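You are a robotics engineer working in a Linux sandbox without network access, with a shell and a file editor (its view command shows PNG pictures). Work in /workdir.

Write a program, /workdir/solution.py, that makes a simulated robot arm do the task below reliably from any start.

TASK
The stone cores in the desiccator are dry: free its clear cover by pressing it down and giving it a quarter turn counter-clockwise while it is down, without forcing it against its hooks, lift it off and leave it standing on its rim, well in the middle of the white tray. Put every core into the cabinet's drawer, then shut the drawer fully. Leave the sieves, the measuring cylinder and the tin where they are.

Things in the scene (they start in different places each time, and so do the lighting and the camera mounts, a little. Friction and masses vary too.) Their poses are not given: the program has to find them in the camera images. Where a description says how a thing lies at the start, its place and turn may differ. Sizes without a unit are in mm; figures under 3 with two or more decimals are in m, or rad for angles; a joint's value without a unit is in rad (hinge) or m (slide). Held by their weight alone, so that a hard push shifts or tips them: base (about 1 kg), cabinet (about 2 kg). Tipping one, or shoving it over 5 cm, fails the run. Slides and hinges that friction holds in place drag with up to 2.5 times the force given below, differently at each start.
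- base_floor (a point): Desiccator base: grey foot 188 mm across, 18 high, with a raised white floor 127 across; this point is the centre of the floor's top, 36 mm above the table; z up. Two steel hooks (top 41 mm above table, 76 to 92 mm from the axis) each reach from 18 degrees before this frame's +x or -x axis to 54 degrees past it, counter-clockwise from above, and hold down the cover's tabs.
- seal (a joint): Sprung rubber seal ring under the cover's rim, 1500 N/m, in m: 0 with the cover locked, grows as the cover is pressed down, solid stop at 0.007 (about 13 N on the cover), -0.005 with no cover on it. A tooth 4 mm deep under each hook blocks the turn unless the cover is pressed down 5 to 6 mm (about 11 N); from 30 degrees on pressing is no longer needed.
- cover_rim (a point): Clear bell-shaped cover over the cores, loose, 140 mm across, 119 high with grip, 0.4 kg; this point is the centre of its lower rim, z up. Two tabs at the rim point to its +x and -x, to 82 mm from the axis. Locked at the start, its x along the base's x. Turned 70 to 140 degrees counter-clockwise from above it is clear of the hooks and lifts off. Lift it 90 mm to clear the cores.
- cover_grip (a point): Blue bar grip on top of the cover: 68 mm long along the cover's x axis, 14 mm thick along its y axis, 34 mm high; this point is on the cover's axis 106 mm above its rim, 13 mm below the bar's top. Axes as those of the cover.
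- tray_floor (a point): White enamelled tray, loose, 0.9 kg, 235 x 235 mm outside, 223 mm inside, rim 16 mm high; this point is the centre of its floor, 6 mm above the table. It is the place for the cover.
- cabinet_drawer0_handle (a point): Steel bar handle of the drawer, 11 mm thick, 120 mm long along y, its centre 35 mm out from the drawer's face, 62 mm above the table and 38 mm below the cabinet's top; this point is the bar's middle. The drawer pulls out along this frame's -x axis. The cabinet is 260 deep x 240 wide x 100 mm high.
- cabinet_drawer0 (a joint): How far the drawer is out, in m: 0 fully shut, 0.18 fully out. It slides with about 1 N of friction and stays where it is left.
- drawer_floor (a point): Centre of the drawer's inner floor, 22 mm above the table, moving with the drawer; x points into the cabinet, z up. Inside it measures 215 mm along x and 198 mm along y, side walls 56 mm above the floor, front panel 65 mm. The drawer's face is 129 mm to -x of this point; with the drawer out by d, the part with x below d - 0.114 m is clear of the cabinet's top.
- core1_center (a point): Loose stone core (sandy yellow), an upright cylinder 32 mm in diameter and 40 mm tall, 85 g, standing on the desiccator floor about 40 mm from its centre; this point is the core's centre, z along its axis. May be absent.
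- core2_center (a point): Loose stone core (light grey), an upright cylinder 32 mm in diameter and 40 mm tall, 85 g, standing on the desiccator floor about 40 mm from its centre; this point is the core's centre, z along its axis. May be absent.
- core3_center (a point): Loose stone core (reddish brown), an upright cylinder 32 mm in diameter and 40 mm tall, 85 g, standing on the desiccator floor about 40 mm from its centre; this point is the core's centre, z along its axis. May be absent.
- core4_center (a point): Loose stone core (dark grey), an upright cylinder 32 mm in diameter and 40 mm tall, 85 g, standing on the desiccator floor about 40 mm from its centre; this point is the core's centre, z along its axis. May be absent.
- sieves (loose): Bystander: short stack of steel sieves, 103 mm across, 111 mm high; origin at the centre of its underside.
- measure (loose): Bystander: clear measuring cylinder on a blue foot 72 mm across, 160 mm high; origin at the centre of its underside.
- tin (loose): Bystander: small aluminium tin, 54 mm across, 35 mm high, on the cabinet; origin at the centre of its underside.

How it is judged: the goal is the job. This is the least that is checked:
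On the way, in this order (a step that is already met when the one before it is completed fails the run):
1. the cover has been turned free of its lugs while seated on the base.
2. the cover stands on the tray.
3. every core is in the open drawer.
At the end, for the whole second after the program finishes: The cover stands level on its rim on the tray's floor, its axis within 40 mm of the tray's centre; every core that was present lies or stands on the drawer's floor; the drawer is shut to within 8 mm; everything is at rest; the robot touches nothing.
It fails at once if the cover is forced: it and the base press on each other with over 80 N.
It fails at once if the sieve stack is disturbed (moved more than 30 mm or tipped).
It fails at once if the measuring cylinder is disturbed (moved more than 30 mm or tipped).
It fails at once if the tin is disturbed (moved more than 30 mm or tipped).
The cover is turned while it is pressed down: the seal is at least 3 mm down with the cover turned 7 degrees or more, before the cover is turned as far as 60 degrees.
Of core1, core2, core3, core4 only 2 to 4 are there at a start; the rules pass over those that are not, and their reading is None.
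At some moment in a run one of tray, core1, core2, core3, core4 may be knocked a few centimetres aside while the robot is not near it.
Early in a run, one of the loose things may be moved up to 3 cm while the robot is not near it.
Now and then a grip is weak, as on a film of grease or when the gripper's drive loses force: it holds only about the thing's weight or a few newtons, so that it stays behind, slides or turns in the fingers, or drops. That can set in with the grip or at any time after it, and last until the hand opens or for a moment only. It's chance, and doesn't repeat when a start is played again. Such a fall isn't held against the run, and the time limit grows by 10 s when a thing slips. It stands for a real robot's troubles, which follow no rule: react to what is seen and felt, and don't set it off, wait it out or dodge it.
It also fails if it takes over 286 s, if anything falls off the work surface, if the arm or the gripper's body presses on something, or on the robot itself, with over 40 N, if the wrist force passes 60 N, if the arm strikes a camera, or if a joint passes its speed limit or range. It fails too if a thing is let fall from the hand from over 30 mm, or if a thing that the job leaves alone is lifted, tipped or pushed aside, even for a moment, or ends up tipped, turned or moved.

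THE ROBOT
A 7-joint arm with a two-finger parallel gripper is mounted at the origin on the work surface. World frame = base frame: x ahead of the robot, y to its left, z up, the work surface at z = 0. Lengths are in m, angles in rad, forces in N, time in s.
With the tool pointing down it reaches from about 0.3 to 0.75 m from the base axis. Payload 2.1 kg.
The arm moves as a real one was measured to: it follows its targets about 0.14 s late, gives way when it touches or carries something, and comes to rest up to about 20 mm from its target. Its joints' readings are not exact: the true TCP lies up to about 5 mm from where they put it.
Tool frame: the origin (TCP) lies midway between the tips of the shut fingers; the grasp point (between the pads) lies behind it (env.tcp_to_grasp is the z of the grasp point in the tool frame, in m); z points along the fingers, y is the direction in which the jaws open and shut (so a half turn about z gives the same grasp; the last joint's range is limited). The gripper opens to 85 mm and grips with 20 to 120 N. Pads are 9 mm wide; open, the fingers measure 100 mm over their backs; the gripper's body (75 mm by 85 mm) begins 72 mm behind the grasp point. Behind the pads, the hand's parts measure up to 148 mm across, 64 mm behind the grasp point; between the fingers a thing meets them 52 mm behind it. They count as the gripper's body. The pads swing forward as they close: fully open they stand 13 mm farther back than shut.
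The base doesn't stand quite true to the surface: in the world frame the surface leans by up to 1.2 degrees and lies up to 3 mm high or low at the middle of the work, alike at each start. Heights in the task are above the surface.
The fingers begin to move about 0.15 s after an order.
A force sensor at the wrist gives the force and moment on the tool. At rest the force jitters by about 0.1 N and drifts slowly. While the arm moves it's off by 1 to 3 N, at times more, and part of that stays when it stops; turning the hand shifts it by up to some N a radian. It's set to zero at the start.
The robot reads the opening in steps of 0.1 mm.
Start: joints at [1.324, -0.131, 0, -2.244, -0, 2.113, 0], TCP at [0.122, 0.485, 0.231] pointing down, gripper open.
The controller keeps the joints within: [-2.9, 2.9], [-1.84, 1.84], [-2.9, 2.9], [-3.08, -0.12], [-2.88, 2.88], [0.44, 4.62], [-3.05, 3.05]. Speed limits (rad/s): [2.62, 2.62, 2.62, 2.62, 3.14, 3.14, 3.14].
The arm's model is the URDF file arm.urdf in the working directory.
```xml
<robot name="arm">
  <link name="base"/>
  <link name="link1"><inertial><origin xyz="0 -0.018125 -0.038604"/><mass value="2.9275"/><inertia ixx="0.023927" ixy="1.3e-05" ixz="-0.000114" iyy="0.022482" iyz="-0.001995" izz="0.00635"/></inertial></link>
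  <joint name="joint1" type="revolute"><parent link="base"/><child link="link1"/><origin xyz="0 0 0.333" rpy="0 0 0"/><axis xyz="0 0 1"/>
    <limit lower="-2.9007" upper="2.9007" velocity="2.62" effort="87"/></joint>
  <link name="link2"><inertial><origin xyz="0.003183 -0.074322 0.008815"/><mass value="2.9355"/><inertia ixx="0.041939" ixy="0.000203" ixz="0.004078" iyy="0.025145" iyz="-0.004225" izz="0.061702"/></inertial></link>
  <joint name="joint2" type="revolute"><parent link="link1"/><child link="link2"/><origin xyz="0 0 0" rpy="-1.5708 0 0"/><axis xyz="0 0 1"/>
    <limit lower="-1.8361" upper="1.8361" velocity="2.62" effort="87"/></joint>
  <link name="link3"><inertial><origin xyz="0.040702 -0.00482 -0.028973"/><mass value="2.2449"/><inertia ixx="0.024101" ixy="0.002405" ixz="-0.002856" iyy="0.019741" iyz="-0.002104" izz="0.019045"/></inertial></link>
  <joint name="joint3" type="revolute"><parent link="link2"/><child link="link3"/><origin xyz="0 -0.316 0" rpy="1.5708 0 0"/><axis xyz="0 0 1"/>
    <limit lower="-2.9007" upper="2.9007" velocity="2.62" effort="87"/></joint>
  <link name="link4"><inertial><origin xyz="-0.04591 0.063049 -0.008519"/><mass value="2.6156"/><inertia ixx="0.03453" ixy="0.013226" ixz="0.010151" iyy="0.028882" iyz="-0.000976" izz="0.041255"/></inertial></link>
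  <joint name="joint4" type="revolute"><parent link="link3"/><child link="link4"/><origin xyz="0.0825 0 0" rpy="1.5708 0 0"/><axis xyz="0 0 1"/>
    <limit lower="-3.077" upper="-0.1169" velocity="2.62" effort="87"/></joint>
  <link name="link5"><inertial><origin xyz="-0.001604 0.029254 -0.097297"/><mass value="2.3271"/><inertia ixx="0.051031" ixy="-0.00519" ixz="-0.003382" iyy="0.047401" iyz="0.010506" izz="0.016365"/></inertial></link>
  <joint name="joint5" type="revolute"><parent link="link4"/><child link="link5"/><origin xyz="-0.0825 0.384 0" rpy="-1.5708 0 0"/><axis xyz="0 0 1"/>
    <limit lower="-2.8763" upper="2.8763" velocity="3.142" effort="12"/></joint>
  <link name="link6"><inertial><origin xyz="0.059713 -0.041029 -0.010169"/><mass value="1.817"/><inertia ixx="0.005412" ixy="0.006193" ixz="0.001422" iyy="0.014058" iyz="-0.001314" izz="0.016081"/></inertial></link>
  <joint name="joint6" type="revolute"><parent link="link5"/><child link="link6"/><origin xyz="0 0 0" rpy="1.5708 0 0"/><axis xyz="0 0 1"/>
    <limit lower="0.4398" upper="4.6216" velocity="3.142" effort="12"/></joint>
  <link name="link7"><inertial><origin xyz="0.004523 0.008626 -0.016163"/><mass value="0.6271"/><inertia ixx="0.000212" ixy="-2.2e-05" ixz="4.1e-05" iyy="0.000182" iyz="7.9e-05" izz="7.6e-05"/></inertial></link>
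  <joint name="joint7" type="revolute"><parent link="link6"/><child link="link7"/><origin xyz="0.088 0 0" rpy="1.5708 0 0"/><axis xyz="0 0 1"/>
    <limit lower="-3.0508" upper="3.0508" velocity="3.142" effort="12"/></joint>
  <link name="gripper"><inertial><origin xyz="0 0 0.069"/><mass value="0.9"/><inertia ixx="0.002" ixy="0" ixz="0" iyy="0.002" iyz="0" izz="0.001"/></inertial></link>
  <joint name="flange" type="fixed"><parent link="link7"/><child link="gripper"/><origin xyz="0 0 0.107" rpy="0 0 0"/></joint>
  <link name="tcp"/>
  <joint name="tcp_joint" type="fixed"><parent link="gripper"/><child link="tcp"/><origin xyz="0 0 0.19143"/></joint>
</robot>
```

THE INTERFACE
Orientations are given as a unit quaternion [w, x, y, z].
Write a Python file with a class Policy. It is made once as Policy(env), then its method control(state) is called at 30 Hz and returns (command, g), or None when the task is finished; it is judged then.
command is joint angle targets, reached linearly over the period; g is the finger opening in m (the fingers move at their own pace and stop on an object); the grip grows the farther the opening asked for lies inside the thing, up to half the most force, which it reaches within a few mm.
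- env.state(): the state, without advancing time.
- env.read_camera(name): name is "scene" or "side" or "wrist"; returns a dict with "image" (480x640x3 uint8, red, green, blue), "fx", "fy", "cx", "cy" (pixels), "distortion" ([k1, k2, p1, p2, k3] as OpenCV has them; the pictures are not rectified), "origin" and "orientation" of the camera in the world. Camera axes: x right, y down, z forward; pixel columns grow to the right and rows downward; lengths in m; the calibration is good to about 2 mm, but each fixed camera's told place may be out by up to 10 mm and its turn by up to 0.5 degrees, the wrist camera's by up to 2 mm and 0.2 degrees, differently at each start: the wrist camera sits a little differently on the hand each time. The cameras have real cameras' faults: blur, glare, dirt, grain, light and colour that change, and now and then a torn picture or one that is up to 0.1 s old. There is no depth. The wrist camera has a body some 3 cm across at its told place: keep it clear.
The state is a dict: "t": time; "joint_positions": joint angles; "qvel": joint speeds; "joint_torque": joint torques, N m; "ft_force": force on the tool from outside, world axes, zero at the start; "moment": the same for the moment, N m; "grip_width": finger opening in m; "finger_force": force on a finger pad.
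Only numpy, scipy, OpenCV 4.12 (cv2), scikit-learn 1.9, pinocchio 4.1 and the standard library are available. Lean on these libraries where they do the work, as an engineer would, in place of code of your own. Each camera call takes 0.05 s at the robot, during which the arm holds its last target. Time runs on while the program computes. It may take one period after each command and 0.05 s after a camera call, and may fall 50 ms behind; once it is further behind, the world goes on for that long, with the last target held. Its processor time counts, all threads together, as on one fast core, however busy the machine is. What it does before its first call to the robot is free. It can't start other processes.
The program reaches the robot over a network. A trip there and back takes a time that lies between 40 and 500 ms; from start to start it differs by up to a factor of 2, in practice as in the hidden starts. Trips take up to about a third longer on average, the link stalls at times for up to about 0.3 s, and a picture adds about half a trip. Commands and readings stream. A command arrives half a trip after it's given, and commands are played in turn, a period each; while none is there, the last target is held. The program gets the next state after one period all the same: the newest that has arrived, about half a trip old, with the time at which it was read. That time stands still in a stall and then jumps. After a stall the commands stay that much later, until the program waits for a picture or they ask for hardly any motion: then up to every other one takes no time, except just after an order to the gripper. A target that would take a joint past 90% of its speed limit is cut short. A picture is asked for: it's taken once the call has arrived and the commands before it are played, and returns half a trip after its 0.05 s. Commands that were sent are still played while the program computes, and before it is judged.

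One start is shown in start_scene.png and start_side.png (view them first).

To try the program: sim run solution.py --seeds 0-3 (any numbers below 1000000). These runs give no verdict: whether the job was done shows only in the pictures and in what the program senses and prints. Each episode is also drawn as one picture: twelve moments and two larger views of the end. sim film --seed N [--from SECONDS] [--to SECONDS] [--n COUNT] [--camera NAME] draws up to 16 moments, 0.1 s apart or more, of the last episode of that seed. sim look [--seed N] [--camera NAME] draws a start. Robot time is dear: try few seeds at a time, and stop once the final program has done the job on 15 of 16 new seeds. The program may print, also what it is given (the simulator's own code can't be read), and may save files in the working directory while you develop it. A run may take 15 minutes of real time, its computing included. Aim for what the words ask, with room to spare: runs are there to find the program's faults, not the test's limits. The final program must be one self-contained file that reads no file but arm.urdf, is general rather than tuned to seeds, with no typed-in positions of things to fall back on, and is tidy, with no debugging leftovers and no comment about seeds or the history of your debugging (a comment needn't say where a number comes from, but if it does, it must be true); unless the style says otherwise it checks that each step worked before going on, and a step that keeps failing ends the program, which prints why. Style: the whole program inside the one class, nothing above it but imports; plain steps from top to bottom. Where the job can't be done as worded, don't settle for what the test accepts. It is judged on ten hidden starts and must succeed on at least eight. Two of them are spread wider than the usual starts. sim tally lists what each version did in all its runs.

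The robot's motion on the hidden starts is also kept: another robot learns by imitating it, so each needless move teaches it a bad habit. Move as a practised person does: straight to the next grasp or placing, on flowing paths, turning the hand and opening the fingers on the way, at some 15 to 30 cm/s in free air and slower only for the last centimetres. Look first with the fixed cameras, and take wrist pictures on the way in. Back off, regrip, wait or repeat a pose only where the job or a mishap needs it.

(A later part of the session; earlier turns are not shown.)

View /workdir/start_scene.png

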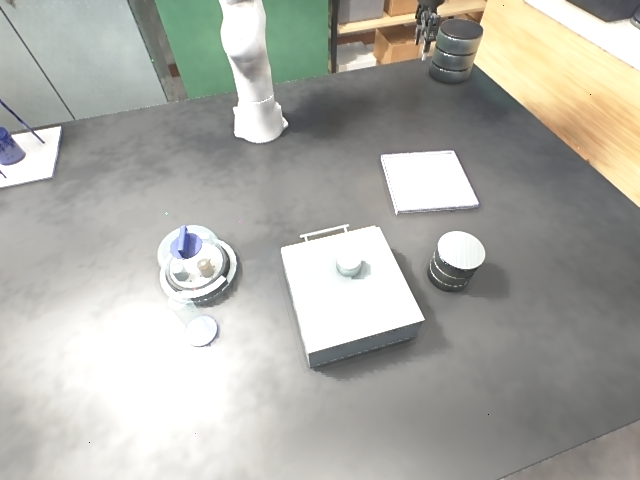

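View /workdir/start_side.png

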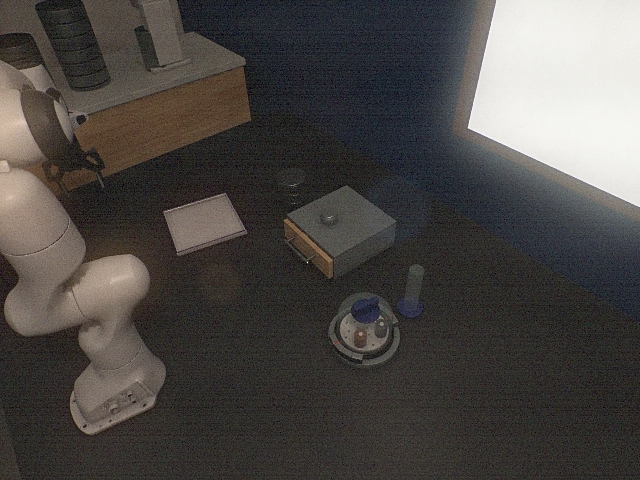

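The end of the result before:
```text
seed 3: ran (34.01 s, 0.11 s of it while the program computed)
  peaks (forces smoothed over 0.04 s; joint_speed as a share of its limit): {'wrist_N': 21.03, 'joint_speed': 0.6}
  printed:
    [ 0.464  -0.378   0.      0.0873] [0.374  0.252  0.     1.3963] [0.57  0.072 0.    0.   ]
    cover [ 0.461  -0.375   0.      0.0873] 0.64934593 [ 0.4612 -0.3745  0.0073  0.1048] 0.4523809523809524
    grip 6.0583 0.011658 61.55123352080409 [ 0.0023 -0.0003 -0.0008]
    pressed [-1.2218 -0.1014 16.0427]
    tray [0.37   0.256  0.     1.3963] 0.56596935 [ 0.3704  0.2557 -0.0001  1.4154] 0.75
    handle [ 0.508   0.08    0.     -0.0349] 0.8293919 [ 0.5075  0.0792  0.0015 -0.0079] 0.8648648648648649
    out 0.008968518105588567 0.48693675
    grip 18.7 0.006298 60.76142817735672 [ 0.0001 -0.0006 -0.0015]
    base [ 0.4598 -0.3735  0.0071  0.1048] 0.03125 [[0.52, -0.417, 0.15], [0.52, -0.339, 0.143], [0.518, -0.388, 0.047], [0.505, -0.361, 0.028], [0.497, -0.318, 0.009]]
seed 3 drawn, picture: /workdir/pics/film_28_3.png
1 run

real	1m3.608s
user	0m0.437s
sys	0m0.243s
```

View /workdir/pics/film_28_3.png

View /workdir/pics/o.png

View /workdir/pics/p.png

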